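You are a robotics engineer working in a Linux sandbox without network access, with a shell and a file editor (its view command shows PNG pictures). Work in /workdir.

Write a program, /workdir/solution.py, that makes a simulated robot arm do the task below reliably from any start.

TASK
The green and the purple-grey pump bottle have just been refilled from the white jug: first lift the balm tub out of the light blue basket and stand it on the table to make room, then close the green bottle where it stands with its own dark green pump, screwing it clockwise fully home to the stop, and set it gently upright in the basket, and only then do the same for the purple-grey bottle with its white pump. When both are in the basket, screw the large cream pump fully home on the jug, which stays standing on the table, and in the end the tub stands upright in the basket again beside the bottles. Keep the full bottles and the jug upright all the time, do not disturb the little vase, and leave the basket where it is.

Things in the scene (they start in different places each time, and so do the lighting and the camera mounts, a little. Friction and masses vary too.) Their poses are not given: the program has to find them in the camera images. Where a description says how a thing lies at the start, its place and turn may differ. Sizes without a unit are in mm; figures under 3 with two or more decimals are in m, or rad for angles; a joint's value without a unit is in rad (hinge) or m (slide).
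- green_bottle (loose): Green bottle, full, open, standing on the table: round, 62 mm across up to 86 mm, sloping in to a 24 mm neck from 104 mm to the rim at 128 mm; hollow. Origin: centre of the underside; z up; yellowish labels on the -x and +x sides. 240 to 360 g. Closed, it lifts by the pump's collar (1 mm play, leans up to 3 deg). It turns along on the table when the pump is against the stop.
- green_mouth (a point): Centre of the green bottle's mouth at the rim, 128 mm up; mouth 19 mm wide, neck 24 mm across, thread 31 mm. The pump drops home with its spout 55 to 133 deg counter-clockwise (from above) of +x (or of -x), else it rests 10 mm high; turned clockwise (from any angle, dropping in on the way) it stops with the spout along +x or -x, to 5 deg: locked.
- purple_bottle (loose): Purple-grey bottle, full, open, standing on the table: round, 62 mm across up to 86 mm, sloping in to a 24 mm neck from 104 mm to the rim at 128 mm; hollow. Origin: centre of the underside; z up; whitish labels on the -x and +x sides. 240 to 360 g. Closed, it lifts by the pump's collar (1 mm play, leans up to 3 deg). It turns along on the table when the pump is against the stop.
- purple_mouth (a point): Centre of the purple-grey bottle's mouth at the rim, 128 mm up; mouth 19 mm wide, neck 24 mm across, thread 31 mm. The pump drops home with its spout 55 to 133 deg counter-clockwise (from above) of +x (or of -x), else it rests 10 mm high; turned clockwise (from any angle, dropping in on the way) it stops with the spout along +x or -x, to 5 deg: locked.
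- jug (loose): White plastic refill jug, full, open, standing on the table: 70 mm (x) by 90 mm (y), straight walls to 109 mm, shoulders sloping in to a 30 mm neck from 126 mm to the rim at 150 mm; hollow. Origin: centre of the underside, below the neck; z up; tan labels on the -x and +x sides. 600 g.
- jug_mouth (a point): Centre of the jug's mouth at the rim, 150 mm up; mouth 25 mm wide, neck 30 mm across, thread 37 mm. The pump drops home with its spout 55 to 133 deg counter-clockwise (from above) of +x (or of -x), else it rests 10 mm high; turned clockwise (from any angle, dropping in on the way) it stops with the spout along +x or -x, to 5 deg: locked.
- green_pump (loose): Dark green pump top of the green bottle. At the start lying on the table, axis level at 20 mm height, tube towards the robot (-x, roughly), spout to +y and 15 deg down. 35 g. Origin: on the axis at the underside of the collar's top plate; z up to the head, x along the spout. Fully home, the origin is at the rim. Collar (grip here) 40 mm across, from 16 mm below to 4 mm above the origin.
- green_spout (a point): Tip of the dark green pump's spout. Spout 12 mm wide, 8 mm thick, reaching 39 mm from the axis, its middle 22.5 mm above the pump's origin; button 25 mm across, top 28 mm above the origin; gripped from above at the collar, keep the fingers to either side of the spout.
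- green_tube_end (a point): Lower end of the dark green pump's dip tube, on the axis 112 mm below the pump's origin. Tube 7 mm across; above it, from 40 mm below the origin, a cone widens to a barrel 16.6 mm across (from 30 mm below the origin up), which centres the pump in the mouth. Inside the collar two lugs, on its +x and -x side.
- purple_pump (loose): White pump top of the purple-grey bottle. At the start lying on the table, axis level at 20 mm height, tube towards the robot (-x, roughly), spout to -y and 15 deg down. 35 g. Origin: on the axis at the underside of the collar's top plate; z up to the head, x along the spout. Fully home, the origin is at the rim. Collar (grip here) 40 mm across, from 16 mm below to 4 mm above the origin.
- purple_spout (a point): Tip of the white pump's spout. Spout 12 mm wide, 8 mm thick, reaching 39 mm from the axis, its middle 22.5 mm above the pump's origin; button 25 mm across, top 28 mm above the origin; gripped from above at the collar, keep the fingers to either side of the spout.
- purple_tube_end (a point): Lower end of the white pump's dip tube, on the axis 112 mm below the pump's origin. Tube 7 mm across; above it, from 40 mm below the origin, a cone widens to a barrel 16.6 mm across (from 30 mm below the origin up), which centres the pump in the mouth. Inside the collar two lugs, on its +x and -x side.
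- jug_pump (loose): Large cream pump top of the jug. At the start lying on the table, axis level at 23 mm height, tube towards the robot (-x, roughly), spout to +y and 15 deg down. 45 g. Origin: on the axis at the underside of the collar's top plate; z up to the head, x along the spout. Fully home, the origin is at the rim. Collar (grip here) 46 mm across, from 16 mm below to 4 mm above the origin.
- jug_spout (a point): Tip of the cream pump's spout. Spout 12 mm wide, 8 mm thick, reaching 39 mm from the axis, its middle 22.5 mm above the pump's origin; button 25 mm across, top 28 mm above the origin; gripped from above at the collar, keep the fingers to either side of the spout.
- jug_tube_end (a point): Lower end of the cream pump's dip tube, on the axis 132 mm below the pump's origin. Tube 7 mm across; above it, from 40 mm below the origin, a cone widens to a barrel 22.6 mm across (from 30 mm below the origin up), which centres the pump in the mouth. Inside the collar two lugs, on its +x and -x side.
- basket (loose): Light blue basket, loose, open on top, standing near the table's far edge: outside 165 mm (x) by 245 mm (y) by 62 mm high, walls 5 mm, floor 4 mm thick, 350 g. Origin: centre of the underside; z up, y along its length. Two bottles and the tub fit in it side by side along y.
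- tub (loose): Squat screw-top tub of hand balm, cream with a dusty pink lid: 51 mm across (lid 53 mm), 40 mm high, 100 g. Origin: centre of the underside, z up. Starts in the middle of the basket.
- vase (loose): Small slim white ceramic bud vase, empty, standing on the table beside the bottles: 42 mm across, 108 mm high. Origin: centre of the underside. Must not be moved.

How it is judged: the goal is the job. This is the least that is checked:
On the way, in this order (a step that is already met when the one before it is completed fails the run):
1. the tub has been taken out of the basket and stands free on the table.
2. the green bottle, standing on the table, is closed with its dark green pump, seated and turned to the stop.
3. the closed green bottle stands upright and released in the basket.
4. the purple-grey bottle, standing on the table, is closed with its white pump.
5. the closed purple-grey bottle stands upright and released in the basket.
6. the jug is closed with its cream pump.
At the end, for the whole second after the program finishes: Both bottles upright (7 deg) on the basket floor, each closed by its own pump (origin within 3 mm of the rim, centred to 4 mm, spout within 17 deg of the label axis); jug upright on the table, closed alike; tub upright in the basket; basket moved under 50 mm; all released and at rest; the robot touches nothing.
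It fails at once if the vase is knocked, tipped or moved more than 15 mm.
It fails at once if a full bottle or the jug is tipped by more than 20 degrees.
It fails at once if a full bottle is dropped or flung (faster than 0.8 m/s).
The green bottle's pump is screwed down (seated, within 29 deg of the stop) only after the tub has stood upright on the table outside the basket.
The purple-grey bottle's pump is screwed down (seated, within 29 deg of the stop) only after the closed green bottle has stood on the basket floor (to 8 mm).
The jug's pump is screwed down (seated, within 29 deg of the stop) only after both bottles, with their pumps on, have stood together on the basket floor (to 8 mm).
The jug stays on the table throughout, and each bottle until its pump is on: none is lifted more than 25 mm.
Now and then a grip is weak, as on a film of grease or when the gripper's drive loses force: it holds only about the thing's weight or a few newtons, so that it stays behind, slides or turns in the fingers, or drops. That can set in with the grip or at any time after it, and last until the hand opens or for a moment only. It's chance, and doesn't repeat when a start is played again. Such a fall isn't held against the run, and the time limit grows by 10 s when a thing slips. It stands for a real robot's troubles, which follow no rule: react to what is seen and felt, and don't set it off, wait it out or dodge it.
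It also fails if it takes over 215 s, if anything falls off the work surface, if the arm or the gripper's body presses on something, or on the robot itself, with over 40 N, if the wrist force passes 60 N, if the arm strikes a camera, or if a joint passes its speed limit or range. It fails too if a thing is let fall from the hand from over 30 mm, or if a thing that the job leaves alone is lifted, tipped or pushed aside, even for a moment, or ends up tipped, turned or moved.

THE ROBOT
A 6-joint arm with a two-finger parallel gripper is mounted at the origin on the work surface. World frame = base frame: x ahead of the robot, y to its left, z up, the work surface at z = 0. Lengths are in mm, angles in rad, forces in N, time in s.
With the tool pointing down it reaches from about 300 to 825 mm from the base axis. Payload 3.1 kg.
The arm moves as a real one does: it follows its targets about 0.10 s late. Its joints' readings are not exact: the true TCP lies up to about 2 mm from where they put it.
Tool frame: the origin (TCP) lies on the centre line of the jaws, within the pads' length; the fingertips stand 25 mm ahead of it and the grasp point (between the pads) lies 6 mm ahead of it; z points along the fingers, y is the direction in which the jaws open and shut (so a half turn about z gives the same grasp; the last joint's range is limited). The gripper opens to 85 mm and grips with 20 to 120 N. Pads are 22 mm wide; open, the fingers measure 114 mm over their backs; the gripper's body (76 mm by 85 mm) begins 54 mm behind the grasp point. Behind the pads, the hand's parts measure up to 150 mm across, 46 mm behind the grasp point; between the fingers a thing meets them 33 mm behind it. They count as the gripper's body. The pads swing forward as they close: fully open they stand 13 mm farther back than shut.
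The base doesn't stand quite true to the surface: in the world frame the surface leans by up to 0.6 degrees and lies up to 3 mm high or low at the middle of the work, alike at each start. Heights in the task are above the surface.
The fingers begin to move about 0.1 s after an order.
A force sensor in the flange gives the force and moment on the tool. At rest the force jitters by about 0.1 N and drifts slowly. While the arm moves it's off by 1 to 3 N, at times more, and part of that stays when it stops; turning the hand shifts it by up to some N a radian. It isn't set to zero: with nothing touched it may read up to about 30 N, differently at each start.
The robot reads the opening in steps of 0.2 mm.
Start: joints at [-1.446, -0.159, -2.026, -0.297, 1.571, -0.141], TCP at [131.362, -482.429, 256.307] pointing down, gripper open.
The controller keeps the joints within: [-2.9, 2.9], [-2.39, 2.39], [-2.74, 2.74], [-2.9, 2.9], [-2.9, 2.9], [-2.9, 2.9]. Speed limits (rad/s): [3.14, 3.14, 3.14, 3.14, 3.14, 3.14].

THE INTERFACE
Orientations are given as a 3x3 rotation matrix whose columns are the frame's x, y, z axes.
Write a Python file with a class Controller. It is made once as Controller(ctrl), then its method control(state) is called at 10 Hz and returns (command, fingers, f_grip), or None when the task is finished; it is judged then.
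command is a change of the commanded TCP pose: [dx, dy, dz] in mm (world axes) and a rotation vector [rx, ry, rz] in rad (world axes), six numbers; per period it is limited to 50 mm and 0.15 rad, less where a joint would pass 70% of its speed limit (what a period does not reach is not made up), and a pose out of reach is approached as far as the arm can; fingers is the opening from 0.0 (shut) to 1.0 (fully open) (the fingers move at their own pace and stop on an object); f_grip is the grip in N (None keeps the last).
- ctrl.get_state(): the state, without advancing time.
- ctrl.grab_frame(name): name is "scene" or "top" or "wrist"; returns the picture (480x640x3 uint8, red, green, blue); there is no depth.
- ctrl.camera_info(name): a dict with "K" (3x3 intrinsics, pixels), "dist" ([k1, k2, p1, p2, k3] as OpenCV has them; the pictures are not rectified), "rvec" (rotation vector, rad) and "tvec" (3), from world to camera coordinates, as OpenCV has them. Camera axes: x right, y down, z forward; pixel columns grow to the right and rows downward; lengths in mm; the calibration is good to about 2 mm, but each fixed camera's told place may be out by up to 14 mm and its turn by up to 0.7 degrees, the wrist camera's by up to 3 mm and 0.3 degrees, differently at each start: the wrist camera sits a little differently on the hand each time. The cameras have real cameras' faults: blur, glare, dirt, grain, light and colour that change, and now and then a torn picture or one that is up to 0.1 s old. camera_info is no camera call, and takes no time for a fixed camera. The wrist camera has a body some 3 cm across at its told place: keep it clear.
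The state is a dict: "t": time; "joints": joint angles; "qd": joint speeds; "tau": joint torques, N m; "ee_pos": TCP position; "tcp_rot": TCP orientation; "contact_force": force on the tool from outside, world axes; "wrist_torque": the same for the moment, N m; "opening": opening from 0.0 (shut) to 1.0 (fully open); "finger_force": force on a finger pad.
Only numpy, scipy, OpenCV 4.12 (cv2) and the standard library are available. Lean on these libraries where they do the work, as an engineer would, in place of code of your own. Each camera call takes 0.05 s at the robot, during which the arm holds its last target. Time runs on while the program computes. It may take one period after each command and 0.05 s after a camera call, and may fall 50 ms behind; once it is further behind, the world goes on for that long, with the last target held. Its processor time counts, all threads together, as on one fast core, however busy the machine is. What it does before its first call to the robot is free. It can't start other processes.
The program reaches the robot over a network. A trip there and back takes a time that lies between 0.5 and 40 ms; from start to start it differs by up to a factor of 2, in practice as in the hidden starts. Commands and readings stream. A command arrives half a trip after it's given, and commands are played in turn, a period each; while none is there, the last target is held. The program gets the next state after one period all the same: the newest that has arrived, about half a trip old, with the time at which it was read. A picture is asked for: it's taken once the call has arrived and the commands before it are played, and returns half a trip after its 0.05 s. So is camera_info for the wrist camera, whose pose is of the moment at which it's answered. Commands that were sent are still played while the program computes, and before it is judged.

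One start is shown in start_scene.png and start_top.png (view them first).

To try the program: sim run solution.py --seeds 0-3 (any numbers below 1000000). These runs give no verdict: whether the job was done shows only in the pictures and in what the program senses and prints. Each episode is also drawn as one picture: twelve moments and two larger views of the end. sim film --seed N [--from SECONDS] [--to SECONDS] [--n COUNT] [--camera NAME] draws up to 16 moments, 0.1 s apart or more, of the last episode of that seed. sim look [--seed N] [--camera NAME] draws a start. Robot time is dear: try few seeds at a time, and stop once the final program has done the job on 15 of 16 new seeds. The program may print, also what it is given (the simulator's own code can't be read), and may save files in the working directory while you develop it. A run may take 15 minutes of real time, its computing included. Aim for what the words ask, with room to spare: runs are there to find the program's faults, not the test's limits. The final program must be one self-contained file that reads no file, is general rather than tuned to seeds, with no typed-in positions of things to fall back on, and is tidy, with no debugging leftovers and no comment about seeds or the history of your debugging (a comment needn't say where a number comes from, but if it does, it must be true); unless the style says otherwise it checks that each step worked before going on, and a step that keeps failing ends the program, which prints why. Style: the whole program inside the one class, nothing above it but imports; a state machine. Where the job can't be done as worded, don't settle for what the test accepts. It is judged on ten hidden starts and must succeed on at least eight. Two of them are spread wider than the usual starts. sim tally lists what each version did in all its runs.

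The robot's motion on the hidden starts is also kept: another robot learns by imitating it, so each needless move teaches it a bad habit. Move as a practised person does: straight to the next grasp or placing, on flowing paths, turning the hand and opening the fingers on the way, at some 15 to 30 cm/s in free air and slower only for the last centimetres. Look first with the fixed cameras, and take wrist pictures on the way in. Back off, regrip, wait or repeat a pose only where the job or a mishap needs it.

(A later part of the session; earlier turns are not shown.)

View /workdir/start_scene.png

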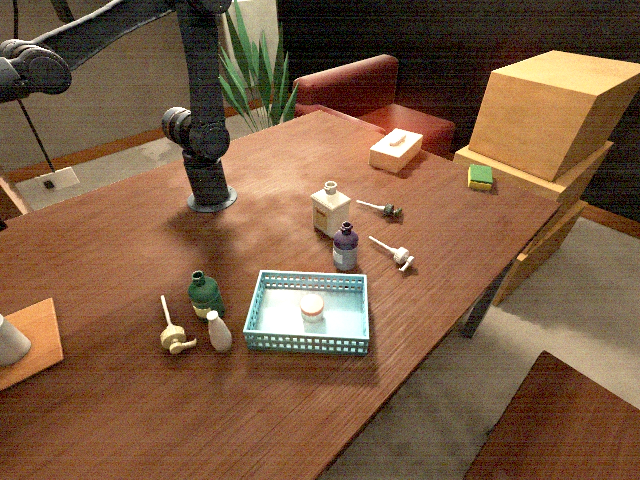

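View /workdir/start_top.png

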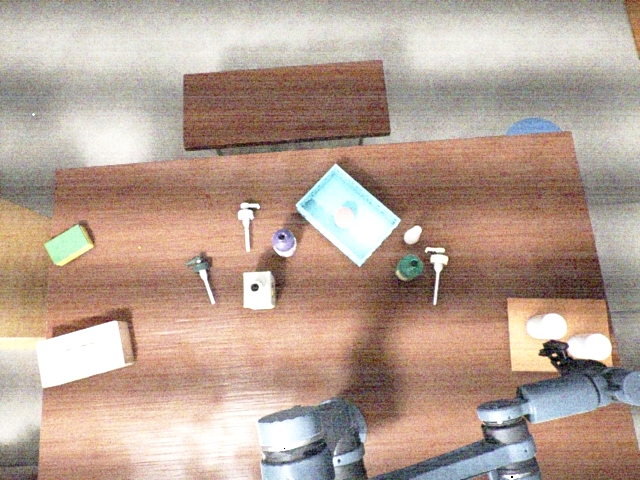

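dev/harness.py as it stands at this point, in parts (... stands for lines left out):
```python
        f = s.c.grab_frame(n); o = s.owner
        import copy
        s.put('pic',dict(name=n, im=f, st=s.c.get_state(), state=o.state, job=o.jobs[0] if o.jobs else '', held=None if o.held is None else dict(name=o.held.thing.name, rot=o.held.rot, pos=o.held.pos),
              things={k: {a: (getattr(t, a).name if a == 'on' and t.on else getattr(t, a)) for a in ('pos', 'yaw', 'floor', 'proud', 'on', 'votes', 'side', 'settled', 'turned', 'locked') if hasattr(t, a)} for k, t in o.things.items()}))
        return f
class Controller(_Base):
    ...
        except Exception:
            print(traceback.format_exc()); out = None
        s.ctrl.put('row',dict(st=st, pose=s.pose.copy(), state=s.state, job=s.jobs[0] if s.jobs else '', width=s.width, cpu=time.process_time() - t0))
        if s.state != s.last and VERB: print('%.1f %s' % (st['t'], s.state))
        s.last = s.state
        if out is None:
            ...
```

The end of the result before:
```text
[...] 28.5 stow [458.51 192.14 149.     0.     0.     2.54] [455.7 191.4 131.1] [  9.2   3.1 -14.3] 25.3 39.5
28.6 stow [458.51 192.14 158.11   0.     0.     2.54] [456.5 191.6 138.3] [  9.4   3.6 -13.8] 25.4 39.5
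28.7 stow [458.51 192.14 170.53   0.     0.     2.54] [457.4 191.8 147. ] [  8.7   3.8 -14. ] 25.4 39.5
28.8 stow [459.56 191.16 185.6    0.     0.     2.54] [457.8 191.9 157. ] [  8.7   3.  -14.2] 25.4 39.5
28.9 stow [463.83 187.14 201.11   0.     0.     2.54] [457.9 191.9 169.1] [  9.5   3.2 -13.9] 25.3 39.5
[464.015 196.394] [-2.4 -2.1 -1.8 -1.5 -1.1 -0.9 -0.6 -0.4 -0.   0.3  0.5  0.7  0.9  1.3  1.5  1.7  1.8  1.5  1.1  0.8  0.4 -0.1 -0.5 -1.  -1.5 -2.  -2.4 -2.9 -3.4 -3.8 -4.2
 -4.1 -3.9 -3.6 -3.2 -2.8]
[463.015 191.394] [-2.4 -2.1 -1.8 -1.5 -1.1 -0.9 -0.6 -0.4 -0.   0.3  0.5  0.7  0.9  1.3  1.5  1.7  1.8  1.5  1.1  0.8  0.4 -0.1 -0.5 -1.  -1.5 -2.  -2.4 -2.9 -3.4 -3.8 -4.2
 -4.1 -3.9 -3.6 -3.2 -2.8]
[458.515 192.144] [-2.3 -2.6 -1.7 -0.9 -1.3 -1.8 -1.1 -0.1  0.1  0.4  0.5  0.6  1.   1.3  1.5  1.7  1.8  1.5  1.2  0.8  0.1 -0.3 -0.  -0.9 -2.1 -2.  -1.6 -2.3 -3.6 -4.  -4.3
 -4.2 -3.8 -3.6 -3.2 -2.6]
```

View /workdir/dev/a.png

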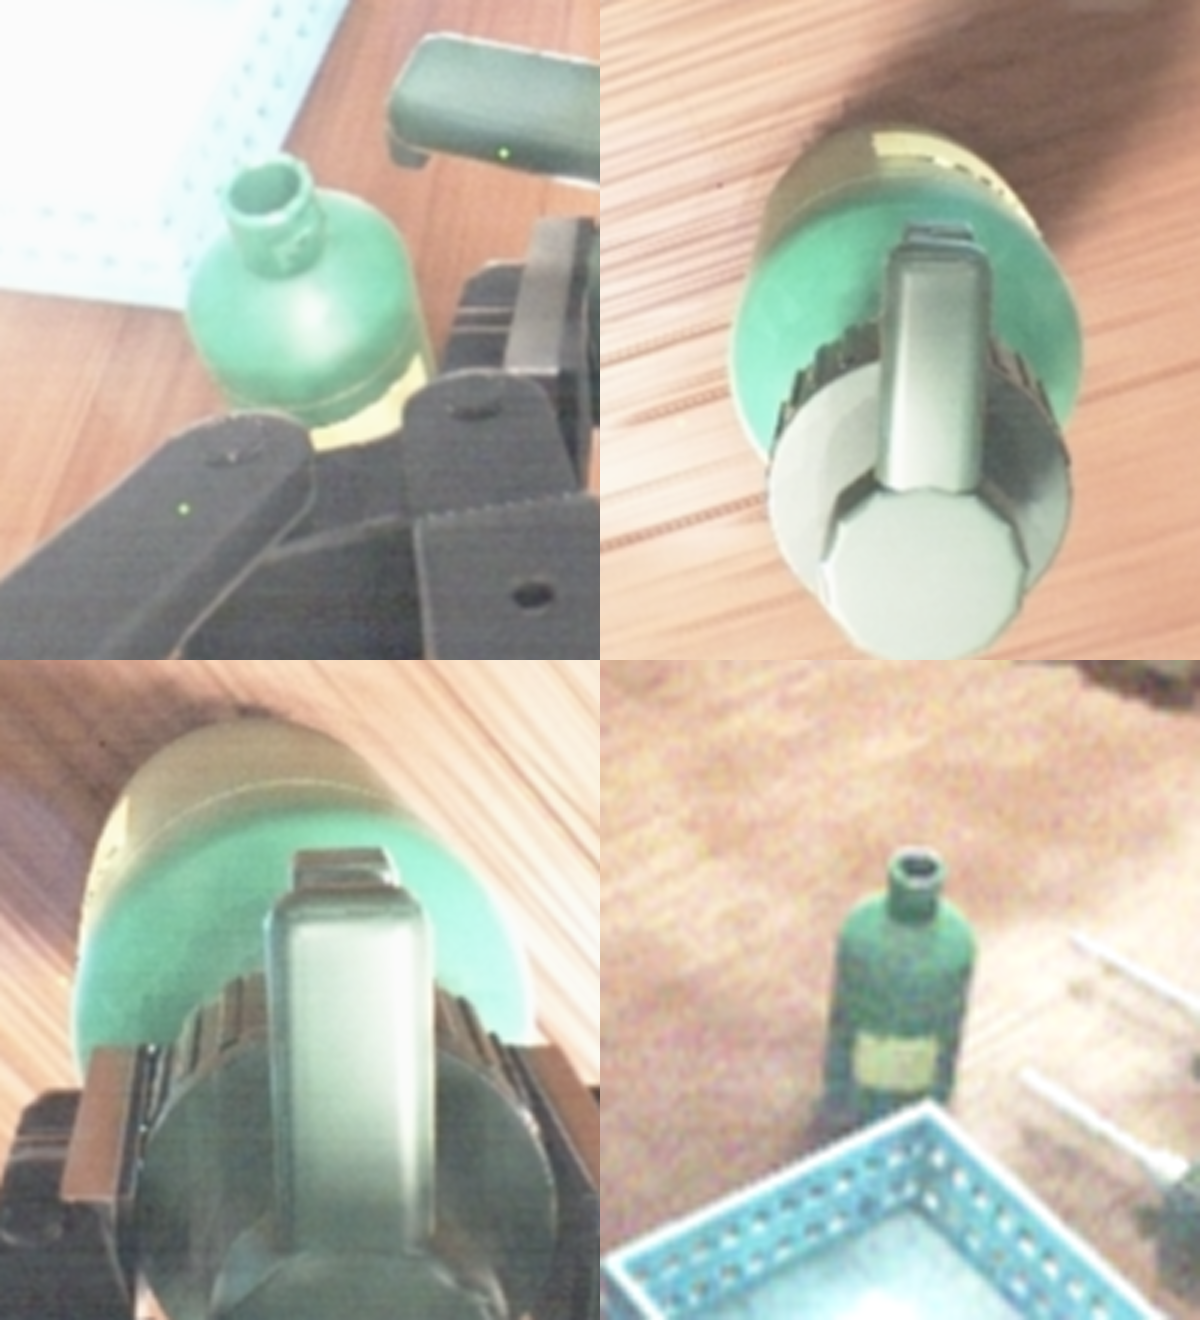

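```bash
cd /workdir/dev; cat t8.py; cat t11.py; cat > u4.py <<'E'
from off import *
for s in (0,1,4,5,1000,1001,1004,1005,2,3):
    L=run(s);last=None
    for r in L['row']:
        st=r['st'];f=st['finger_force']
        k=(r['state'],r['job'],int(f/4)) if r['width']==0 and 30<st['opening']*85<56 and f<21 else None
        if k and k==last and k!=globals().get('pk'): print(s,'%.1f'%st['t'],k,round(f,1));pk=k
        last=k
print()
for s in (0,1,4,5,1000,1001,1004,1005):
    try: L,c=load(s)
    except Exception as e: print(s,e);continue
    for p in L['pic']:
        if p['state']!='regrip' or p['name']!='wrist': continue
        view=at(c,p);vessel=c.things[p['job']];pump=c.things[p['job']+'_pump']
        below = c._behind(view, c._solids(pump)[2:] + [c._lathe((-18, pump.collar + 3), (4, pump.collar + 3)) + c._frame(pump)[1]])
        shifts = c._grid(c.FLAT, 9.0, 0.75)
        body = c._match(below, c._outline(below, vessel, *c._frame(vessel), 110), shifts, 1.2)
        head = c._variant(pump, 2);o=[]
        for proud in (0,10):
            outline = c._outline(view, head, np.eye(3), c._mouth(vessel) + c.UP * (proud - 1.5), 110)
            top = c._match(view, outline, shifts, 1.2)
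            loose = cv2.dilate(top.reshape(25, 25), np.ones((3, 3), np.uint8)).ravel()
            total = body + (top + loose) / 2;k=total.argmax()
            o.append('%.2f (body %.2f top %.2f free %.2f) %s'%(total[k],body[k],loose[k],top.max(),shifts[k,:2]))
        print(s,p['job'],'%.1f'%p['st']['t'],vessel.proud,'bodymax %.2f'%body.max(),' | '.join(o))
E
python3 u4.py
```

```text
from off import *
from t5 import Fake as F0
W=pickle.load(open('data/worlds.pkl','rb'));T=[]
def tile(c,v,t,pos,votes,txt,k=0):
    o=c._frame(t,pos)[1];m=c._pixels(v,o+(0,0,55));K=200/(150*np.linalg.norm(v.lens[0,:]-v.lens[2]*320)/np.linalg.norm(o-v.eye))
    im=cv2.warpAffine(rgb(v),np.array([[K,0,80-K*m[0]],[0,K,100-K*m[1]]]),(160,200),flags=cv2.INTER_CUBIC)
    y=c.YAWS[votes.argmax()]
    for a in y+np.radians([-37,37,143,217]):
        n=np.array([np.cos(a),np.sin(a),0])
        if n@(v.eye-o-31*n)>0:
            for z in(20,40,58): cv2.circle(im,tuple(((c._pixels(v,o+31*n+(0,0,z))-m)*K+(80,100)).round().astype(int)),1,(255,0,0),-1)
    far=np.abs(c._half_turn(c.YAWS-y))>np.radians(22)
    cv2.putText(im,'%s %d m%.1f'%(txt,round(np.degrees(y)),votes.max()-votes[far].max()),(2,12),0,.45,(255,255,0))
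    cv2.polylines(im,[np.c_[np.arange(36)*4.4,180-votes*3].astype(np.int32)],False,(0,255,255));return im
if __name__=='__main__':
  for i,d in enumerate(starts()):
    c=Controller(F0(d));v=c._fixed_views()[1]
    for k,(p,y) in W[i].items(): c.things[k].pos,c.things[k].yaw=p,y
    c.things["tub"].pos=c.things["basket"].pos
    for n in('green','purple'):
        t=c.things[n];t.pos=W[i][n][0]
        sc,sh,_=c._search(v,t,*c._frame(t),c.FLAT,36,1.5,[0.],1.0);pos=t.pos+sh[:2]
        T.append(tile(c,v,t,pos,c._label_votes(v,t,pos),str(i)))
  save('a.png',mont(T,12))
from off import *
from t5 import Fake as F0
import time
W=pickle.load(open('data/worlds.pkl','rb'))
for i,d in enumerate(starts() if len(sys.argv)>1 else []):
    c=Controller(F0(d)); t0=time.process_time(); c.control(d['state']); T=c.things
    s='%d %.1fs '%(i,time.process_time()-t0)+' '.join('%.2f'%t.score for t in T.values())+' maxd %.0f'%max(np.linalg.norm(T[k].pos-p) for k,(p,y) in W[i].items() if k!='tub')+' jy %.0f'%np.degrees(c._half_turn(T['jug'].yaw-W[i]['jug'][1]))
    t0=time.process_time();T['tub'].pos=c._parking_spot();T['tub'].floor=0
    for n in('green','purple','jug'):
        p=c._plan_pump(T[n],T[n+'_pump']); s+=' | %d/%d r%.0f h%.1f'%(44-8*(p.g//5),p.g%5,p.room,p.high)
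        if n=='green': c._plan_berths()
        if n!='jug': T[n].pos=T[n].berth;T[n].floor=4
        T[n+'_pump'].on=T[n];T[n+'_pump'].pos=T[n].pos
    print(s,'tub',c._tub_options(T['tub'].berth,4.)[1].max().round(),'%.2f'%(time.process_time()-t0))
for s in (1,2,3):
    L,c=load(s)
    for p in L['pic']:
        if p['state'] not in('regrip','screw'): continue
        v=at(c,p);ves=c.things[p['job']];pump=c.things[p['job']+'_pump'];t0=time.process_time();a=ves.pos,ves.proud,pump.yaw
        if p['state']=='regrip': r=c._read_closure(ves,pump)
        else: ves.proud=0;pump.yaw=c._heading(c._held_frame()[0]);a=ves.pos,ves.proud,pump.yaw;r=c._check_lock(ves,pump)
        an,w=c._angles_to_stop(ves,pump.yaw)
        print(s,p['job'],p['state'],r,(ves.pos-a[0]).round(1),a[1],ves.proud,'dyaw %.0f'%np.degrees(pump.yaw-a[2]),np.degrees(an[w>w.max()-.2]).round(),'%.2f'%(time.process_time()-t0))
0 17.2 ('carry_pump', 'green', 2) 8.3
0 17.9 ('insert', 'green', 2) 8.3
0 21.6 ('insert', 'green', 1) 7.2
1 26.4 ('regrip', 'green', 0) 0.6
5 17.7 ('carry_pump', 'green', 4) 18.6
5 18.1 ('insert', 'green', 4) 18.6
1001 27.9 ('regrip', 'green', 0) 0.0
1004 17.6 ('carry_pump', 'green', 3) 12.2
1004 19.9 ('insert', 'green', 3) 12.2
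1004 28.2 ('screw', 'green', 0) 0.7
1004 30.2 ('stow', 'green', 0) 1.2
1005 32.7 ('pick_pump', 'green', 0) 0.0

0 green 24.7 0.0 bodymax 0.59 0.69 (body 0.56 top 0.13 free 0.25) [-4.5   0.75] | 0.85 (body 0.58 top 0.31 free 0.33) [-0.75  0.75]
0 green 34.4 0.0 bodymax 0.30 0.33 (body 0.28 top 0.06 free 0.15) [-9. -3.] | 0.31 (body 0.29 top 0.02 free 0.07) [-8.25 -0.75]
0 green 36.8 0.0 bodymax 0.33 0.36 (body 0.33 top 0.04 free 0.12) [-3.  -4.5] | 0.35 (body 0.33 top 0.03 free 0.06) [-3.75 -4.5 ]
0 green 39.2 0.0 bodymax 0.31 0.31 (body 0.27 top 0.05 free 0.13) [-9.   -2.25] | 0.29 (body 0.31 top -0.01 free 0.07) [4.5 9. ]
0 green 41.5 0.0 bodymax 0.34 0.38 (body 0.31 top 0.08 free 0.12) [-5.25 -6.75] | 0.34 (body 0.34 top 0.03 free 0.06) [-3.   -3.75]
1 green 25.2 0.0 bodymax 0.63 0.87 (body 0.59 top 0.29 free 0.29) [-0.75 -0.75] | 0.77 (body 0.63 top 0.15 free 0.23) [-1.5   0.75]
1 purple 66.2 10.0 bodymax 0.47 0.46 (body 0.47 top -0.00 free 0.17) [-6.75  0.75] | 0.50 (body 0.47 top 0.03 free 0.13) [-9.  3.]
1 purple 104.2 10.0 bodymax 0.58 0.66 (body 0.58 top 0.10 free 0.19) [-1.5  -0.75] | 0.69 (body 0.58 top 0.12 free 0.16) [-1.5  -0.75]
4 green 25.0 0.0 bodymax 0.60 0.91 (body 0.59 top 0.32 free 0.32) [0.   0.75] | 0.69 (body 0.49 top 0.20 free 0.26) [3.  1.5]
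4 purple 46.6 0.0 bodymax 0.64 1.03 (body 0.64 top 0.40 free 0.40) [ 0.75 -0.75] | 0.75 (body 0.64 top 0.13 free 0.26) [ 0.75 -0.75]
4 jug 67.7 0.0 bodymax 0.40 0.64 (body 0.36 top 0.30 free 0.30) [-2.25  1.5 ] | 0.43 (body 0.40 top 0.06 free 0.20) [-3.    2.25]
5 green 24.8 0.0 bodymax 0.68 0.92 (body 0.68 top 0.24 free 0.24) [ 0.   -0.75] | 0.72 (body 0.61 top 0.14 free 0.20) [-0.75  0.75]
5 purple 46.1 0.0 bodymax 0.78 1.22 (body 0.75 top 0.52 free 0.52) [0.75 0.75] | 0.95 (body 0.78 top 0.20 free 0.35) [0.75 0.  ]
1000 green 25.7 10.0 bodymax 0.56 0.57 (body 0.55 top 0.04 free 0.11) [ 0.75 -1.5 ] | 0.57 (body 0.56 top 0.01 free 0.10) [ 0.75 -2.25]
1001 green 26.7 0.0 bodymax 0.67 1.01 (body 0.66 top 0.35 free 0.35) [-0.75 -0.75] | 0.69 (body 0.63 top 0.08 free 0.24) [ 0.   -0.75]
1001 purple 49.0 10.0 bodymax 0.71 0.71 (body 0.71 top 0.01 free 0.18) [ 0.   -0.75] | 0.69 (body 0.70 top -0.02 free 0.09) [-0.75 -0.75]
1004 green 26.5 0.0 bodymax 0.59 0.89 (body 0.59 top 0.32 free 0.32) [ 1.5 -1.5] | 0.65 (body 0.58 top 0.09 free 0.28) [ 2.25 -1.5 ]
1004 green 35.5 0.0 bodymax 0.40 0.54 (body 0.34 top 0.24 free 0.27) [-0.75  2.25] | 0.39 (body 0.37 top 0.03 free 0.21) [-0.75  3.  ]
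1004 purple 55.3 0.0 bodymax 0.67 1.00 (body 0.64 top 0.38 free 0.38) [ 4.5  -2.25] | 0.78 (body 0.65 top 0.16 free 0.28) [ 3.75 -2.25]
1004 purple 60.7 0.0 bodymax 0.59 0.79 (body 0.41 top 0.40 free 0.40) [-0.75  0.  ] | 0.61 (body 0.59 top 0.02 free 0.27) [-3.75 -1.5 ]
1004 purple 64.5 0.0 bodymax 0.62 0.85 (body 0.46 top 0.43 free 0.43) [-0.75  0.  ] | 0.65 (body 0.61 top 0.04 free 0.29) [-3.   -0.75]
1004 purple 68.2 0.0 bodymax 0.64 0.87 (body 0.44 top 0.48 free 0.48) [-0.75  0.  ] | 0.63 (body 0.64 top 0.00 free 0.28) [-3.75  0.75]
1005 green 28.2 10.0 bodymax 0.65 0.70 (body 0.65 top 0.05 free 0.13) [ 0.75 -2.25] | 0.67 (body 0.64 top 0.03 free 0.13) [ 0.75 -1.5 ]
```

```bash
cd /workdir; cp solution.py dev/v5.py; python3 - <<'E'
s=open('solution.py').read()
old=s[s.index("        rays = wall[[0, 7]]"):s.index("        facing = (sight")]
new='''        rays = wall[7] + np.arange(8, 170, 8)[:, None, None] * level
        free = (self._distances(rays, self._obstacles([bottle])).min(0) > 4) & self._visible(view, wall[7])
'''
s=s.replace(old,new)
s=s.replace("np.multiply.outer([9, 13, 65, 68, 28, 32, 36, 40, 44, 48, 52], self.UP)","np.multiply.outer([63, 65, 67, 69, 28, 32, 36, 40, 44, 48, 52], self.UP)")
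s=s.replace("lighter = band - np.maximum(tone[2:4].mean(0), np.where(foot_free, tone[:2].mean(0), 0))","lighter = band - np.median(tone[:4], axis=0)")
open('solution.py','w').write(s)
E
cd dev; python3 t8.py
```

View /workdir/dev/a.png

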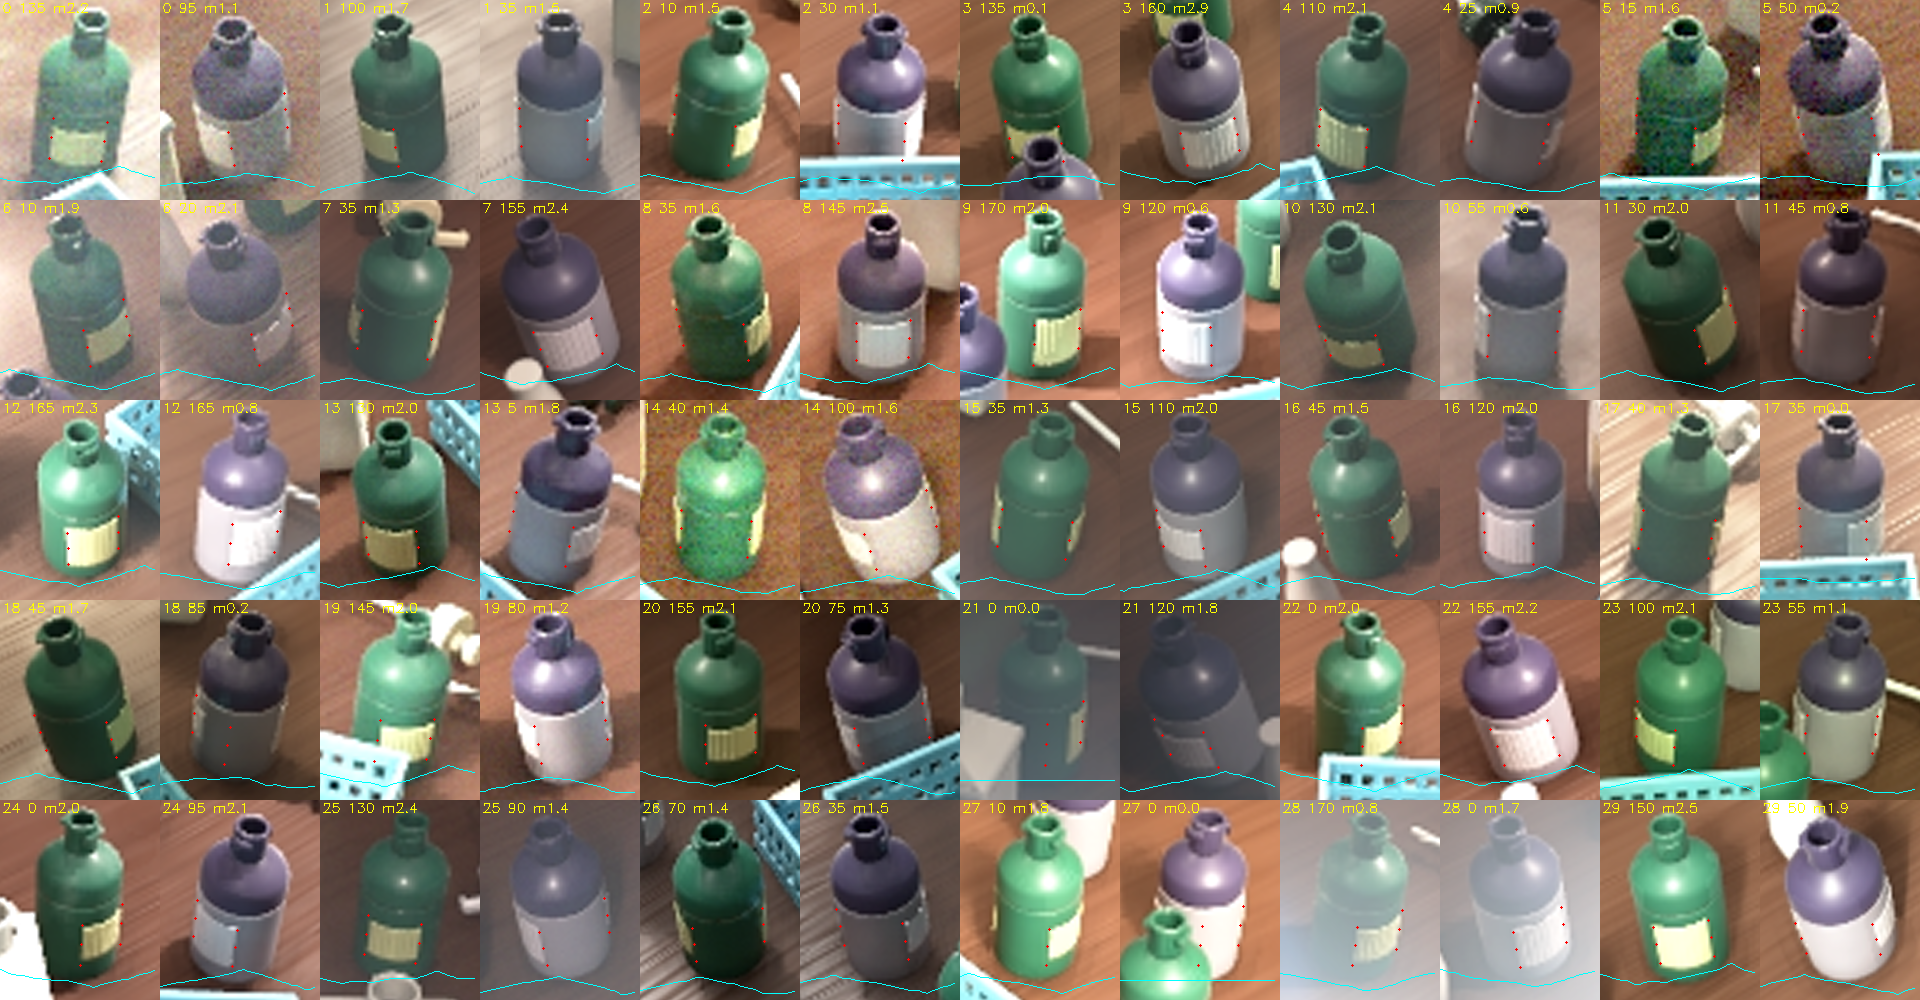

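```bash
cd /workdir; python3 - <<'E'
s=open('solution.py').read()
def rep(a,b,n=1):
    global s
    assert s.count(a)>=1,a
    assert n!=1 or s.count(a)==1,a
    s=s.replace(a,b)
def fn(name,new):
    global s
    i=s.index("    def %s("%name); j=i+10
    import re
    m=re.search(r"\n\n    (def |@static|# ---)",s[j:])
    end=j+m.start()+1 if m else len(s)
    s=s[:i]+new.strip("\n")+"\n"+s[end:]

rep("85.0, 16.0, 2.82, 25.0","85.0, 16.0, 2.8, 25.0")
rep('''    PROUD = 10.0  # how high''','''    FULL_TURN = DROP_HIGH + np.radians(7)  # takes a seated pump to the stop from wherever it dropped in
    PROUD = 10.0  # how high''')
rep("TOP_GRIP = 6.5 ","TOP_GRIP = 7.0 ")
rep("return command, self.width / self.STROKE, self.GRIP","return command, self.width / self.STROKE, self.GRIP")

fn("_state_carry_pump",'''
    def _state_carry_pump(self):
        """Turn the pump upright on the way to its vessel; see how it sits in the fingers, and where the mouth is."""
        vessel, pump = self._pair()
        if (yield from self._travel([(self._viewpoint(vessel, pump), self.FAST)], self._slipped)):
            return self._after_slip()
        yield from self._settle()
        view = self._wrist_view()
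        if not self._still_in_place(view):
            return self._retry("put_back", f"the {pump.name} has moved in the fingers")
        rot, pos = self._held_frame()
        view = self._behind(view, [corners @ rot.T + pos for corners, _ in pump.parts])
        if not self._measure(view, vessel, 20) and vessel.seen_from == np.inf:
            vessel.looks += 1
            return self._retry("carry_pump", f"cannot see the {vessel.name}")
        cost, pump.heading, room = self._plan_insertion(vessel, pump, self.held, self.pose, 2.0)
        if room < 0:
            pump.refused.append(self.held.origin)
            return self._retry("put_back", f"no room to set the {pump.name} in as it is held")
        return "insert"
''')
fn("_state_insert",'''
    def _state_insert(self):
        """Feed the pump into the mouth and let go of it."""
        vessel, pump = self._pair()
        start = self._pump_over(vessel, pump.heading, pump.tube + 12)[0]
        above = self._shifted(start, self.UP * 14)
        if (yield from self._travel([(above, self.FAST * 0.8), (start, self.SLOW)], self._slipped)):
            return self._after_slip()
        height = yield from self._feed(start, pump, 2.0 if self._drops_home(vessel, pump.heading) else self.PROUD + 2)
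        if self._slipped() and height > pump.tube - 20:
            return self._after_slip()
        if height > 18 and not self._slipped():
            pump.misses += 1
            vessel.looks += 1
            self.way_out = [(above, self.NEAR)]
            return self._retry("put_back" if pump.misses > 1 else "carry_pump", f"the {pump.name} stuck {height:.0f} mm over the rim")
        vessel.proud = self.PROUD if height > 5 else 0.0
        pump.pos, pump.yaw, pump.on = vessel.pos, pump.heading, vessel
        pump.left, pump.undisturbed = self.FULL_TURN, height < 5 and not self._weak()
        yield from self._release(self.STROKE)
        return "regrip"
''')
fn("_state_regrip",'''
    def _state_regrip(self):
        """Swing the hand over the pump, see how it sits on the vessel, and grip its collar from above."""
        vessel, pump = self._pair()
        self.width = self.STROKE
        yield from self._travel([(self._shifted(self._top_grasp(vessel, pump), self.UP * 50), self.FAST)])
        yield from self._settle()
        if not self._read_closure(vessel, pump):
            self.lost = vessel if pump.locked else pump
            pump.on = pump.on if pump.locked else None
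            return self._retry("find", f"cannot see the {pump.name} on the {vessel.name}")
        self.width = 2 * pump.collar + 24
        if (yield from self._reach(self._top_grasp(vessel, pump), 25)):
            vessel.proud, pump.undisturbed = self.PROUD, False
            return self._retry("regrip", f"the hand came down on the {pump.name}")
        if not (yield from self._grasp(pump, 2 * pump.collar)):
            return self._retry("regrip", f"no firm grip on the {pump.name}")
        return "stow" if pump.locked else "screw"
''')
fn("_state_screw",'''
    def _state_screw(self):
        """Turn the pump clockwise until the vessel turns along, and check that spout and label line up."""
        vessel, pump = self._pair()
        yield from self._turn_home(vessel, pump)
        yield from self._settle()
        fault = self._lock_fault(vessel, pump)
        pump.locked, pump.undisturbed = not fault, False
        if fault:
            yield from self._release(self.STROKE)
            return self._retry("regrip", fault)
        vessel.yaw = pump.yaw
        if vessel.kind == "bottle":
            return "stow"
        yield from self._release(2 * pump.collar + 18)
        return self._next_job()
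''')
rep('''        return (yield from self._deliver(self._bottle_goal(bottle), 4.0))
''','''        return (yield from self._deliver(self._bottle_goal(bottle), 4.0))
''')
rep("return self.now[\"finger_force\"] < 0.25 * self.GRIP","return self.now[\"finger_force\"] < 0.6 * self.GRIP")
fn("_follow",'''
    def _follow(self, legs, guard=None):
        """Move through (pose, speed) legs with rounded corners, but never out of reach; True if the guard stopped the move."""
        path = self._trajectory(self.pose, legs)
        for pose in path[np.minimum.accumulate(self._arm(path)[3]) > -0.085]:
            yield pose
            if guard and guard():
                return True
        return False
''')
fn("_settle",'''
    def _settle(self):
        """Let the arm come to rest; if it is free and has not got to its target, go on from where it is."""
        yield self.pose
        for _ in range(5):
            yield self.pose
            if np.abs(self.now["qd"]).max() < 0.04:
                reached = self._poses(self.now["ee_pos"], self.now["tcp_rot"])[0]
                if np.linalg.norm(reached[:3] - self.pose[:3]) > 7:
                    self.pose = self.sent = reached
                return
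''')
rep('''        def interrupted():
            forces.append(self._force()[2])
''','''        def interrupted():
            forces.append(self._force()[2])
            if thing.kind == "bottle" and not self.held.lifted and self.now["ee_pos"][2] > self.held.origin[2] + 24:
                self.held.lifted = self._comes_along(thing)
                return not self.held.lifted
''')
rep("gap=self._gap(), origin=self.pose)","gap=self._gap(),\n                                    origin=self.pose, lifted=False)")
fn("_feed",'''
    def _feed(self, start, pump, lowest):
        """Lower the pump into the mouth, yielding to sideways forces; returns the height over the rim that it gets to."""
        top = pump.tube + 12
        heights = (6, 7, 14, 19, 42, 62, top - 42, top - 18, top - 4, top)
        speeds = (20, 11, 11, 40, 50, 140, 140, 50, 50, 25)
        rest, shift, stalled, waits = self._force(), np.zeros(3), 0, 0
        while waits < 2:
            height, push = top + shift[2], self._force() - rest
            stalled += push[2] > 3
            on_cone = 14 < height < 50
            if self._slipped() or (push[2] > 3 and (height <= 14 or stalled >= (14 if on_cone else 2))):
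                return top + self.now["ee_pos"][2] - start[2]
            aside = np.linalg.norm(push[:2])
            if 46 < height < top - 4:
                shift[:2] += 0.25 * np.clip(start[:2] - self.now["ee_pos"][:2], -2, 2)
            elif height < 46 and aside > 1.2:
                shift[:2] += push[:2] / aside * min(0.4 * (aside - 1.2), 0.8)
            speed = min(np.interp(height, heights, speeds), 20 if stalled and on_cone else np.inf)
            shift = np.clip(shift - self.UP * speed * np.clip(1.6 - push[2] / 2.5, -0.4, 1) * self.PERIOD, (-9, -9, lowest - top), 9)
            waits += top + shift[2] <= lowest + 1e-6
            yield self._shifted(start, shift)
        return lowest
''')
fn("_turn_home",'''
    def _turn_home(self, vessel, pump):
        """Turn the gripped pump under light pressure. If it drops on the way, the turn left is counted from there."""
        pose, top, rate, free = self.pose, self.now["ee_pos"][2], 0.0, 0
        left, dropped = self._turn_left(vessel, pump), False
        while left > 1e-3 and pose[5] < self.SPIN_LIMIT and not (self._slipped() or self._weak()):
            press, sunk = self._force()[2] - self.unloaded, top - self.now["ee_pos"][2]
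            free = 0 if press > 1.2 else free + 1
            if sunk > 5.5 and not dropped:
                dropped, vessel.proud = True, 0.0
                left = self.FULL_TURN if vessel.kind == "bottle" else left
            if free > 2 and top - pose[2] < 9:
                wanted, sink = 0.4, 1.1 if sunk > 2 or vessel.proud else 0.45
            else:
                wanted, sink = min(0.8 if vessel.proud else 1.25, np.sqrt(5 * left) + 0.1), np.clip(0.09 * (3 - press), -0.5, 0.3)
            rate = min(wanted, rate + 0.4)
            step = min(rate * self.PERIOD, left)
            left -= step
            pose = pose + (0, 0, max(-sink, top - 13 - pose[2]), 0, 0, step)
            yield pose
        pump.left = left
''')
fn("_arm",'''
    def _arm(self, poses):
        """Tool rotations, joint angles, the fourth joint's place, and how far within reach each pose is."""
        rots = self._rotations(poses)
        centres = poses[:, :3] - self.TOOL * rots[:, :, 2]
        swing, pitch = self._swing(centres), poses[:, 3]
        link = np.c_[np.cos(swing) * np.cos(pitch), np.sin(swing) * np.cos(pitch), -np.sin(pitch)]
        fourth = centres - self.WRIST * link
        out, up = fourth[:, 0] * np.cos(swing) + fourth[:, 1] * np.sin(swing), fourth[:, 2] - self.SHOULDER
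        cosine = (out ** 2 + up ** 2 - self.UPPER_ARM ** 2 - self.FOREARM ** 2) / (2 * self.UPPER_ARM * self.FOREARM)
        bend = np.arccos(np.clip(cosine, -1, 1))
        lean = np.arctan2(out, up) - np.arctan2(self.FOREARM * np.sin(bend), self.UPPER_ARM + self.FOREARM * np.cos(bend))
        joints = np.c_[swing, lean, -bend, pitch + np.pi / 2 - lean - bend, poses[:, 4] + np.pi / 2, poses[:, 5]]
        spare = np.min([(bend - 0.45) / 3, 2.62 - bend, (out - 70) / 300, 2.3 - np.abs(joints[:, 3]),
                        1.25 - np.abs(poses[:, 4]), self.SPIN_LIMIT - np.abs(poses[:, 5])], axis=0)
        return rots, joints, fourth, spare
''')
rep("-self.SPIN_LIMIT - 0.03, self.SPIN_LIMIT + 0.03)","-self.SPIN_LIMIT - 0.06, self.SPIN_LIMIT + 0.06)")
rep("rots, _, fourth, fine = self._arm(poses)","rots, _, fourth, spare = self._arm(poses)")
rep("np.where(fine, np.minimum(","np.where(spare > -0.02, np.minimum(")
rep("np.where(self._arm(high)[3], self._clearance","np.where(self._arm(high)[3] > 0, self._clearance")
rep('''zip((start, goal), ends)], axis=0)''','''zip((start, goal), ends)], axis=0)''')
rep("ends = self._clearance([start, goal], gap, blocks, self.held)","ends = np.maximum(self._clearance([start, goal], gap, blocks, self.held), -15)")
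fn("_viewpoint",'''
    def _viewpoint(self, vessel, pump):
        """The pose nearest the way to the mouth, pump upright, from which the camera sees the vessel past the pump."""
        over = self._pump_over(vessel, pump.heading, pump.tube + 30)[0]
        carried = [corners @ self.held.rot.T + self.held.pos for corners, _ in pump.parts]
        view = self._behind(self._wrist_camera(np.zeros(3), np.eye(3)), self._hand_solids(self.held.gap) + carried)
        shifts = (self._grid(self.FLAT, 240, 20) + np.multiply.outer((0, 40), self.UP)[:, None]).reshape(-1, 3)
        poses = over + np.c_[shifts, np.zeros_like(shifts)]
        rots, _, _, spare = self._arm(poses)
        top = self._lathe((vessel.rim, 28), (80, 38 if vessel.kind == "bottle" else 55))[::4] + self._frame(vessel)[1]
        hidden = ~self._visible(view, (top - poses[:, None, :3]) @ rots)
        moves = np.linalg.norm(poses[:, :3] - self.pose[:3], axis=1)
        cost = (moves + 1.6 * np.linalg.norm(shifts, axis=1) + 200 * hidden[:, :8].sum(1) + 25 * hidden[:, 8:].sum(1)
                + 1e4 * (spare < 0) + 300 * (moves < 50) * (vessel.looks > 0))
        best = np.argsort(cost)[:150]
        room = self._clearance(poses[best], self.held.gap, self._obstacles(), self.held)
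        return poses[best][np.argmin(cost[best] + 30 * np.maximum(22 - room, 0))]
''')
fn("_turn_left",'''
    def _turn_left(self, vessel, pump):
        """How far to turn the pump: by sight on the jug, and on a round bottle as far as it may at most need."""
        if pump.locked:
            return 0.0
        if vessel.kind == "bottle":
            return self.FULL_TURN if vessel.proud else pump.left
        least = self.DROP_AIM if vessel.proud else np.radians(-25)
        return max((pump.yaw - vessel.yaw - least) % np.pi + least, 0) + np.radians(10)
''')
rep("short = np.maximum(poses[:, 5] + self._turn_left(vessel, pump) + 0.3 - self.SPIN_LIMIT, 0)\n        return self._best(poses, room, 10, 2 * np.abs(skews) + 6 * short + 2 * (short > 0))",
    "turn = self._turn_left(vessel, pump) + (0.03 if not vessel.proud or vessel.kind == \"jug\" else 1.5)\n        short = np.maximum(poses[:, 5] + turn - self.SPIN_LIMIT, 0)\n        return self._best(poses, room, 10, 2 * np.abs(skews) + 6 * short + 3 * (short > 0))")
rep("on=None, berth=None, proud=0.0,","on=None, berth=None, proud=0.0, looks=0,")
rep("settled=False, turned=False, locked=False,","left=0.0, undisturbed=False, locked=False,")
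fn("_check_hold",'''
    def _still_in_place(self, view):
        """Whether the pump is seen as it was gripped, and not clearly better turned or shifted in the fingers."""
        pump, tool, (rot, pos) = self.held.thing, self.now["tcp_rot"], self._held_frame()
        model, plane, turns = self._variant(pump, 0), tool.T[[2, 0]], np.radians([-2, 0, 2])
        as_gripped = self._search(view, model, rot, pos, plane, 3.0, 0.5, turns, 1.2)[0]
        moved = max(self._search(view, model, turned, pos + 6 * (turned - rot)[:, 2], plane, 9.0, 0.75, turns, 1.2)[0]
                    for turned in self._turn(tool[:, 1], np.radians(np.arange(-18, 19, 6))) @ rot)
        self.dbg = '%.2f %.2f' % (as_gripped, moved)
        return as_gripped > max(0.12, moved - (0.05 if pump.misses else 0.11))

    def _comes_along(self, bottle):
        """Whether the bottle is seen to hang from its pump as that is lifted; if not, the pump is to be turned again."""
        pump, view = self._pair()[1], self._wrist_view()
        rot, pos = self._held_frame()
        view = self._behind(view, [corners @ rot.T + pos + self.UP * bottle.rim for corners, _ in pump.parts[2:]])
        body = SimpleNamespace(parts=bottle.parts[:2], marks=())
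        hanging, standing = (self._search(view, body, rot, pos - self.UP * drop, self.FLAT, 4.0, 1.0, [0.0], 1.5)[0]
                             for drop in (0, pos[2] - self._frame(bottle)[1][2]))
        self.dbg = '%.2f %.2f' % (hanging, standing)
        if standing > hanging + 0.08:
            pump.locked, pump.left = False, self.FULL_TURN
        return pump.locked
''')
rep('''if vessel.kind == "jug" and pump.turned:
            vessel.yaw = self._vessel_heading(below, vessel, vessel.pos)''','''if vessel.kind == "jug" and not pump.undisturbed:
            vessel.yaw = self._vessel_heading(below, vessel, vessel.pos)''')
rep("(0.5 if pump.settled or pump.locked else 0.03)","(0.5 if pump.locked else 0.1 if pump.undisturbed else 0.02)")
rep("if seen < 0.12 or body[k] < 0.12:","if seen < 0.15 or body[k] < 0.12:")
rep('''np.radians(24 if pump.settled else 180))
        if vessel.kind == "bottle":
            vessel.votes = vessel.votes + 2 * self._label_votes(self._behind(view, self._solids(pump)[2:]), vessel, vessel.pos)
''','''np.radians(24 if pump.undisturbed else 180))
''')
fn("_check_lock",'''
    def _lock_fault(self, vessel, pump):
        """Why the gripped pump cannot be taken as locked, if there is a reason; notes how far it is still to be turned."""
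        view = self._wrist_view()
        rot, origin = self._held_frame()
        vessel.pos = pump.pos = self.now["ee_pos"][:2]
        pump.yaw = self._heading(rot)
        behind = self._spout_heading(view, pump, origin, np.radians(48)) - pump.yaw
        pump.yaw += behind
        if self._slipped() or self._weak() or behind > np.radians(14):
            pump.left = min(pump.left + max(behind, 0) + np.radians(25), self.FULL_TURN)
            return f"the {pump.name} slipped in the fingers"
        if vessel.proud or pump.left > 1e-3:
            return f"the {pump.name} needs more than one turn of the wrist"
        below = self._behind(view, self._solids(pump)[2:])
        if vessel.kind == "jug":
            vessel.yaw = self._vessel_heading(below, vessel, vessel.pos)
            in_line = abs(self._half_turn(pump.yaw - vessel.yaw)) < np.radians(10)
        else:
            vessel.votes = self._label_votes(below, vessel, vessel.pos)
            in_line = vessel.votes[np.abs(self._half_turn(pump.yaw - self.YAWS)) < np.radians(10)].max() > vessel.votes.max() - 1.0
            pump.left = np.radians(75)
        return None if in_line else f"the {pump.name} is not in line with the label"
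''')
open('solution.py','w').write(s)

h=open('dev/harness.py').read()
h=h.replace("'settled', 'turned', 'locked'","'undisturbed', 'left', 'locked', 'heading', 'seen_from'")
i=h.index("    def _check_lock"); j=h.index("    def _drops_home")
h=h[:i]+'''    def _lock_fault(s, v, p):
        y = s._heading(s._held_frame()[0]); r = super()._lock_fault(v, p)
        w = s._angles_to_stop(v, p.yaw); k = np.abs(s._half_turn(w[0])) < .175
        print('    lock %s spout %.2f dyaw %.0f angle %s lead %.1f' % (r, s.dbg, np.degrees(p.yaw - y), s._ang(v, p), w[1].max() - w[1][k].max() if k.any() else -1)); return r
    def _still_in_place(s, v):
        r = super()._still_in_place(v); print('    hold', r, s.dbg); return r
    def _comes_along(s, v):
        r = super()._comes_along(v); print('    along', r, s.dbg); return r
    def _feed(s, *a):
        r = yield from super()._feed(*a); print('    feed %.1f' % r); return r
'''+h[j:]
h=h.replace("        if s.state != s.last and VERB","        w = s.held is not None and st['finger_force'] < 21\n        if w != getattr(s, 'w', False): print('    %.1f WEAK %s %.1f' % (st['t'], w, st['finger_force']))\n        s.w = w\n        if s.state != s.last and VERB")
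open('dev/harness.py','w').write(h)
E
cd dev; cat > u5.py <<'E'
from off import *
from t5 import Fake as F0
import time
for i,d in enumerate(starts()):
    c=Controller(F0(d)); c.control(d['state']); T=c.things;s='%d'%i
    T['tub'].pos=c._parking_spot();T['tub'].floor=0;c.pose=c._tub_grasp(T['tub'].pos,0.)
    for n in('green','purple','jug'):
        v,pump=T[n],T[n+'_pump'];p=c._plan_pump(v,pump);c.pose=p.grasp;c.now=dict(opening=2*pump.collar/85);c._hold(pump);pump.heading=p.heading
        vp=c._viewpoint(v,pump);c.width=0;way=c._route(c._shifted(p.grasp,c.UP*30),vp);path=c._trajectory(c._shifted(p.grasp,c.UP*30),way)
        rot=c._rotations([vp])[0];carried = [k @ c.held.rot.T + c.held.pos for k, _ in pump.parts]
        view = c._behind(c._wrist_camera(np.zeros(3), np.eye(3)), c._hand_solids(c.held.gap) + carried)
        top = c._lathe((v.rim, 20), (80, 31))[::4] + c._frame(v)[1];hid=~c._visible(view,(top-vp[:3])@rot)
        over=c._pump_over(v,p.heading,0)[0]
        s+=' | r%2.0f h%.1f d%3.0f hid%d/%d sp%.2f cl%2.0f t%.1f'%(p.room,p.high,np.linalg.norm((vp-over)[:2]),hid[:8].sum(),hid[8:].sum(),c._arm(path)[3].min(),c._clearance(path,c.held.gap,c._obstacles(),c.held).min(),len(path)/10)
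        c.held=None;c.pose=over;pump.on=v;pump.pos=v.pos;pump.yaw=p.heading;pump.left=c.FULL_TURN
        g=c._top_grasp(v,pump);s+=' sw%.1f e%.1f'%(abs(g[5]-over[5]),g[5]+c._turn_left(v,pump));c.pose=g
        if n=='green': c._plan_berths()
        if n!='jug': T[n].pos=T[n].berth;T[n].floor=4
        pump.pos=v.pos
    print(s)
E
python3 u5.py
```

```text
0 | r22 h0.5 d241 hid0/4 sp0.03 cl24 t2.3 sw1.2 e0.3 | r39 h0.3 d260 hid0/0 sp0.17 cl36 t1.9 sw2.2 e1.8 | r 6 h0.9 d221 hid0/8 sp0.15 cl12 t2.3 sw1.2 e0.9
1 | r15 h0.3 d209 hid0/0 sp0.04 cl31 t2.9 sw5.1 e0.1 | r30 h1.3 d181 hid0/0 sp0.03 cl31 t2.2 sw2.5 e2.7 | r39 h0.3 d204 hid0/4 sp0.00 cl48 t2.1 sw4.9 e0.1
2 | r24 h0.4 d126 hid2/4 sp0.00 cl22 t2.1 sw1.3 e0.8 | r33 h0.7 d181 hid2/5 sp0.00 cl24 t2.1 sw1.8 e0.0 | r36 h1.0 d171 hid0/3 sp0.03 cl47 t2.5 sw4.8 e0.3
3 | r 7 h2.0 d221 hid0/0 sp0.01 cl30 t1.8 sw1.4 e1.9 | r 4 h3.0 d200 hid0/4 sp0.03 cl22 t2.6 sw2.1 e2.1 | r39 h0.0 d170 hid0/5 sp0.02 cl48 t1.7 sw1.3 e1.0
4 | r10 h0.1 d206 hid0/2 sp0.24 cl24 t1.7 sw1.4 e2.1 | r36 h1.5 d228 hid0/0 sp0.16 cl47 t1.8 sw1.8 e1.0 | r36 h1.1 d165 hid0/3 sp0.03 cl29 t2.6 sw1.4 e0.7
5 | r12 h0.2 d228 hid0/4 sp0.03 cl29 t2.4 sw1.1 e0.5 | r36 h0.5 d190 hid0/0 sp0.12 cl32 t2.7 sw2.6 e2.6 | r39 h1.1 d221 hid2/7 sp0.05 cl28 t2.4 sw1.3 e0.3
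6 | r30 h0.2 d201 hid0/0 sp0.02 cl26 t2.6 sw4.9 e0.3 | r35 h0.4 d221 hid0/0 sp0.01 cl29 t2.5 sw2.6 e2.7 | r39 h1.5 d240 hid0/0 sp0.27 cl38 t2.2 sw0.8 e-0.2
7 | r18 h0.3 d179 hid0/1 sp0.07 cl37 t2.2 sw4.9 e0.3 | r12 h3.0 d224 hid0/6 sp0.06 cl23 t1.8 sw2.6 e2.3 | r39 h0.0 d221 hid0/1 sp0.31 cl48 t1.7 sw1.7 e1.7
8 | r36 h1.1 d161 hid0/3 sp0.02 cl23 t2.6 sw1.4 e1.9 | r17 h1.5 d161 hid0/2 sp0.16 cl29 t3.0 sw1.9 e1.8 | r42 h0.3 d184 hid0/6 sp0.04 cl47 t2.3 sw2.3 e2.6
9 | r36 h2.3 d165 hid0/2 sp0.36 cl48 t1.8 sw1.9 e2.6 | r39 h0.4 d253 hid0/0 sp0.00 cl29 t2.3 sw1.9 e1.6 | r39 h0.0 d247 hid0/0 sp0.31 cl48 t2.0 sw1.7 e1.9
10 | r35 h3.1 d228 hid0/0 sp0.17 cl27 t2.2 sw1.6 e2.4 | r39 h3.2 d206 hid0/0 sp0.21 cl29 t2.8 sw2.1 e2.2 | r39 h0.0 d241 hid0/0 sp0.24 cl48 t1.8 sw1.6 e1.5
11 | r39 h0.1 d161 hid0/4 sp0.20 cl47 t2.0 sw0.2 e-0.2 | r36 h3.1 d181 hid0/3 sp0.24 cl35 t1.9 sw2.3 e1.8 | r39 h0.0 d247 hid0/0 sp0.09 cl48 t1.8 sw1.5 e1.4
12 | r36 h0.7 d201 hid0/0 sp0.20 cl25 t2.1 sw1.6 e2.3 | r 7 h0.3 d161 hid0/4 sp0.13 cl24 t1.7 sw2.1 e1.3 | r39 h3.0 d181 hid0/6 sp0.06 cl48 t2.0 sw2.3 e0.4
13 | r20 h0.3 d134 hid0/5 sp0.02 cl41 t2.0 sw1.3 e1.2 | r32 h0.1 d134 hid0/4 sp0.01 cl30 t3.0 sw1.8 e1.0 | r37 h0.0 d268 hid0/2 sp0.18 cl48 t2.0 sw1.9 e1.9
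14 | r 2 h0.5 d251 hid0/5 sp0.10 cl34 t3.1 sw2.4 e2.7 | r29 h0.1 d209 hid0/2 sp0.23 cl24 t2.3 sw2.1 e1.6 | r41 h0.0 d213 hid0/6 sp0.08 cl47 t2.3 sw2.0 e2.4
15 | r36 h0.4 d161 hid0/3 sp0.12 cl38 t2.7 sw1.3 e0.3 | r13 h0.1 d172 hid0/0 sp0.06 cl40 t2.0 sw1.9 e1.6 | r35 h1.4 d170 hid0/4 sp0.05 cl45 t2.5 sw4.8 e0.3
16 | r 5 h1.2 d190 hid0/0 sp0.22 cl20 t2.7 sw1.6 e2.0 | r 3 h0.1 d152 hid0/0 sp0.22 cl14 t2.4 sw2.0 e1.9 | r28 h0.0 d170 hid0/5 sp0.09 cl34 t2.1 sw1.9 e2.4
17 | r36 h0.5 d224 hid0/0 sp0.20 cl32 t2.9 sw2.4 e2.3 | r18 h3.0 d201 hid0/1 sp0.31 cl37 t1.8 sw2.3 e1.8 | r39 h0.0 d243 hid0/0 sp0.10 cl45 t2.1 sw1.4 e1.3
18 | r39 h0.1 d213 hid0/1 sp0.20 cl24 t2.1 sw1.9 e2.5 | r39 h1.5 d197 hid0/0 sp0.03 cl47 t2.3 sw2.6 e2.6 | r39 h0.0 d179 hid0/5 sp0.16 cl48 t1.8 sw1.5 e1.2
19 | r39 h3.0 d228 hid0/0 sp0.17 cl29 t2.0 sw1.6 e2.3 | r36 h0.2 d144 hid0/3 sp0.23 cl28 t2.7 sw2.4 e2.0 | r39 h0.0 d240 hid0/0 sp0.11 cl48 t2.0 sw1.6 e1.5
20 | r35 h1.6 d197 hid0/0 sp0.01 cl48 t1.7 sw1.6 e1.8 | r18 h0.6 d216 hid0/2 sp0.22 cl26 t2.0 sw2.3 e1.9 | r16 h1.0 d179 hid0/6 sp0.15 cl28 t2.3 sw1.3 e0.1
21 | r36 h2.6 d156 hid0/3 sp0.00 cl23 t2.2 sw4.8 e0.4 | r33 h0.8 d228 hid0/0 sp0.03 cl24 t2.3 sw2.0 e1.4 | r29 h0.0 d260 hid0/0 sp0.12 cl30 t2.4 sw2.3 e1.4
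22 | r20 h3.0 d190 hid0/0 sp0.25 cl33 t2.2 sw0.8 e-0.2 | r25 h3.0 d209 hid0/2 sp0.15 cl48 t1.9 sw2.2 e1.7 | r25 h0.1 d228 hid0/2 sp0.03 cl48 t2.2 sw2.1 e2.7
23 | r24 h0.2 d161 hid0/0 sp0.30 cl28 t2.0 sw1.5 e2.2 | r13 h0.6 d221 hid0/2 sp0.01 cl19 t2.1 sw1.7 e-0.3 | r39 h3.0 d180 hid0/5 sp0.01 cl48 t2.0 sw1.5 e0.3
24 | r35 h0.2 d161 hid0/3 sp0.05 cl48 t1.7 sw1.5 e2.0 | r25 h0.1 d184 hid0/0 sp0.15 cl35 t2.6 sw1.7 e2.4 | r39 h0.0 d228 hid0/1 sp0.25 cl48 t1.9 sw1.8 e2.1
25 | r31 h0.6 d221 hid0/0 sp0.21 cl28 t2.4 sw0.3 e-0.2 | r30 h0.2 d189 hid0/0 sp0.13 cl48 t1.8 sw2.2 e1.9 | r39 h0.3 d170 hid0/5 sp0.06 cl48 t1.7 sw1.3 e0.7
26 | r13 h0.6 d144 hid0/3 sp0.23 cl28 t1.8 sw0.4 e-0.2 | r19 h0.1 d181 hid0/0 sp0.09 cl27 t2.5 sw2.5 e2.6 | r35 h0.0 d181 hid0/5 sp0.31 cl48 t1.8 sw1.8 e1.8
27 | r32 h3.1 d161 hid0/4 sp0.17 cl30 t3.0 sw0.7 e-0.2 | r36 h2.6 d180 hid0/0 sp0.09 cl29 t2.7 sw1.7 e2.6 | r39 h0.0 d216 hid2/8 sp0.02 cl24 t3.2 sw1.2 e-0.1
28 | r31 h0.2 d180 hid0/1 sp0.31 cl48 t1.8 sw1.7 e2.5 | r36 h3.0 d215 hid0/0 sp0.25 cl34 t1.9 sw2.0 e1.5 | r39 h0.0 d241 hid0/0 sp0.27 cl29 t1.9 sw0.7 e-0.7
29 | r28 h3.0 d197 hid0/0 sp-0.01 cl20 t2.5 sw2.3 e2.1 | r36 h0.1 d181 hid0/0 sp0.19 cl32 t3.0 sw2.3 e2.6 | r36 h0.0 d216 hid0/4 sp0.02 cl27 t2.3 sw1.9 e2.7
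```

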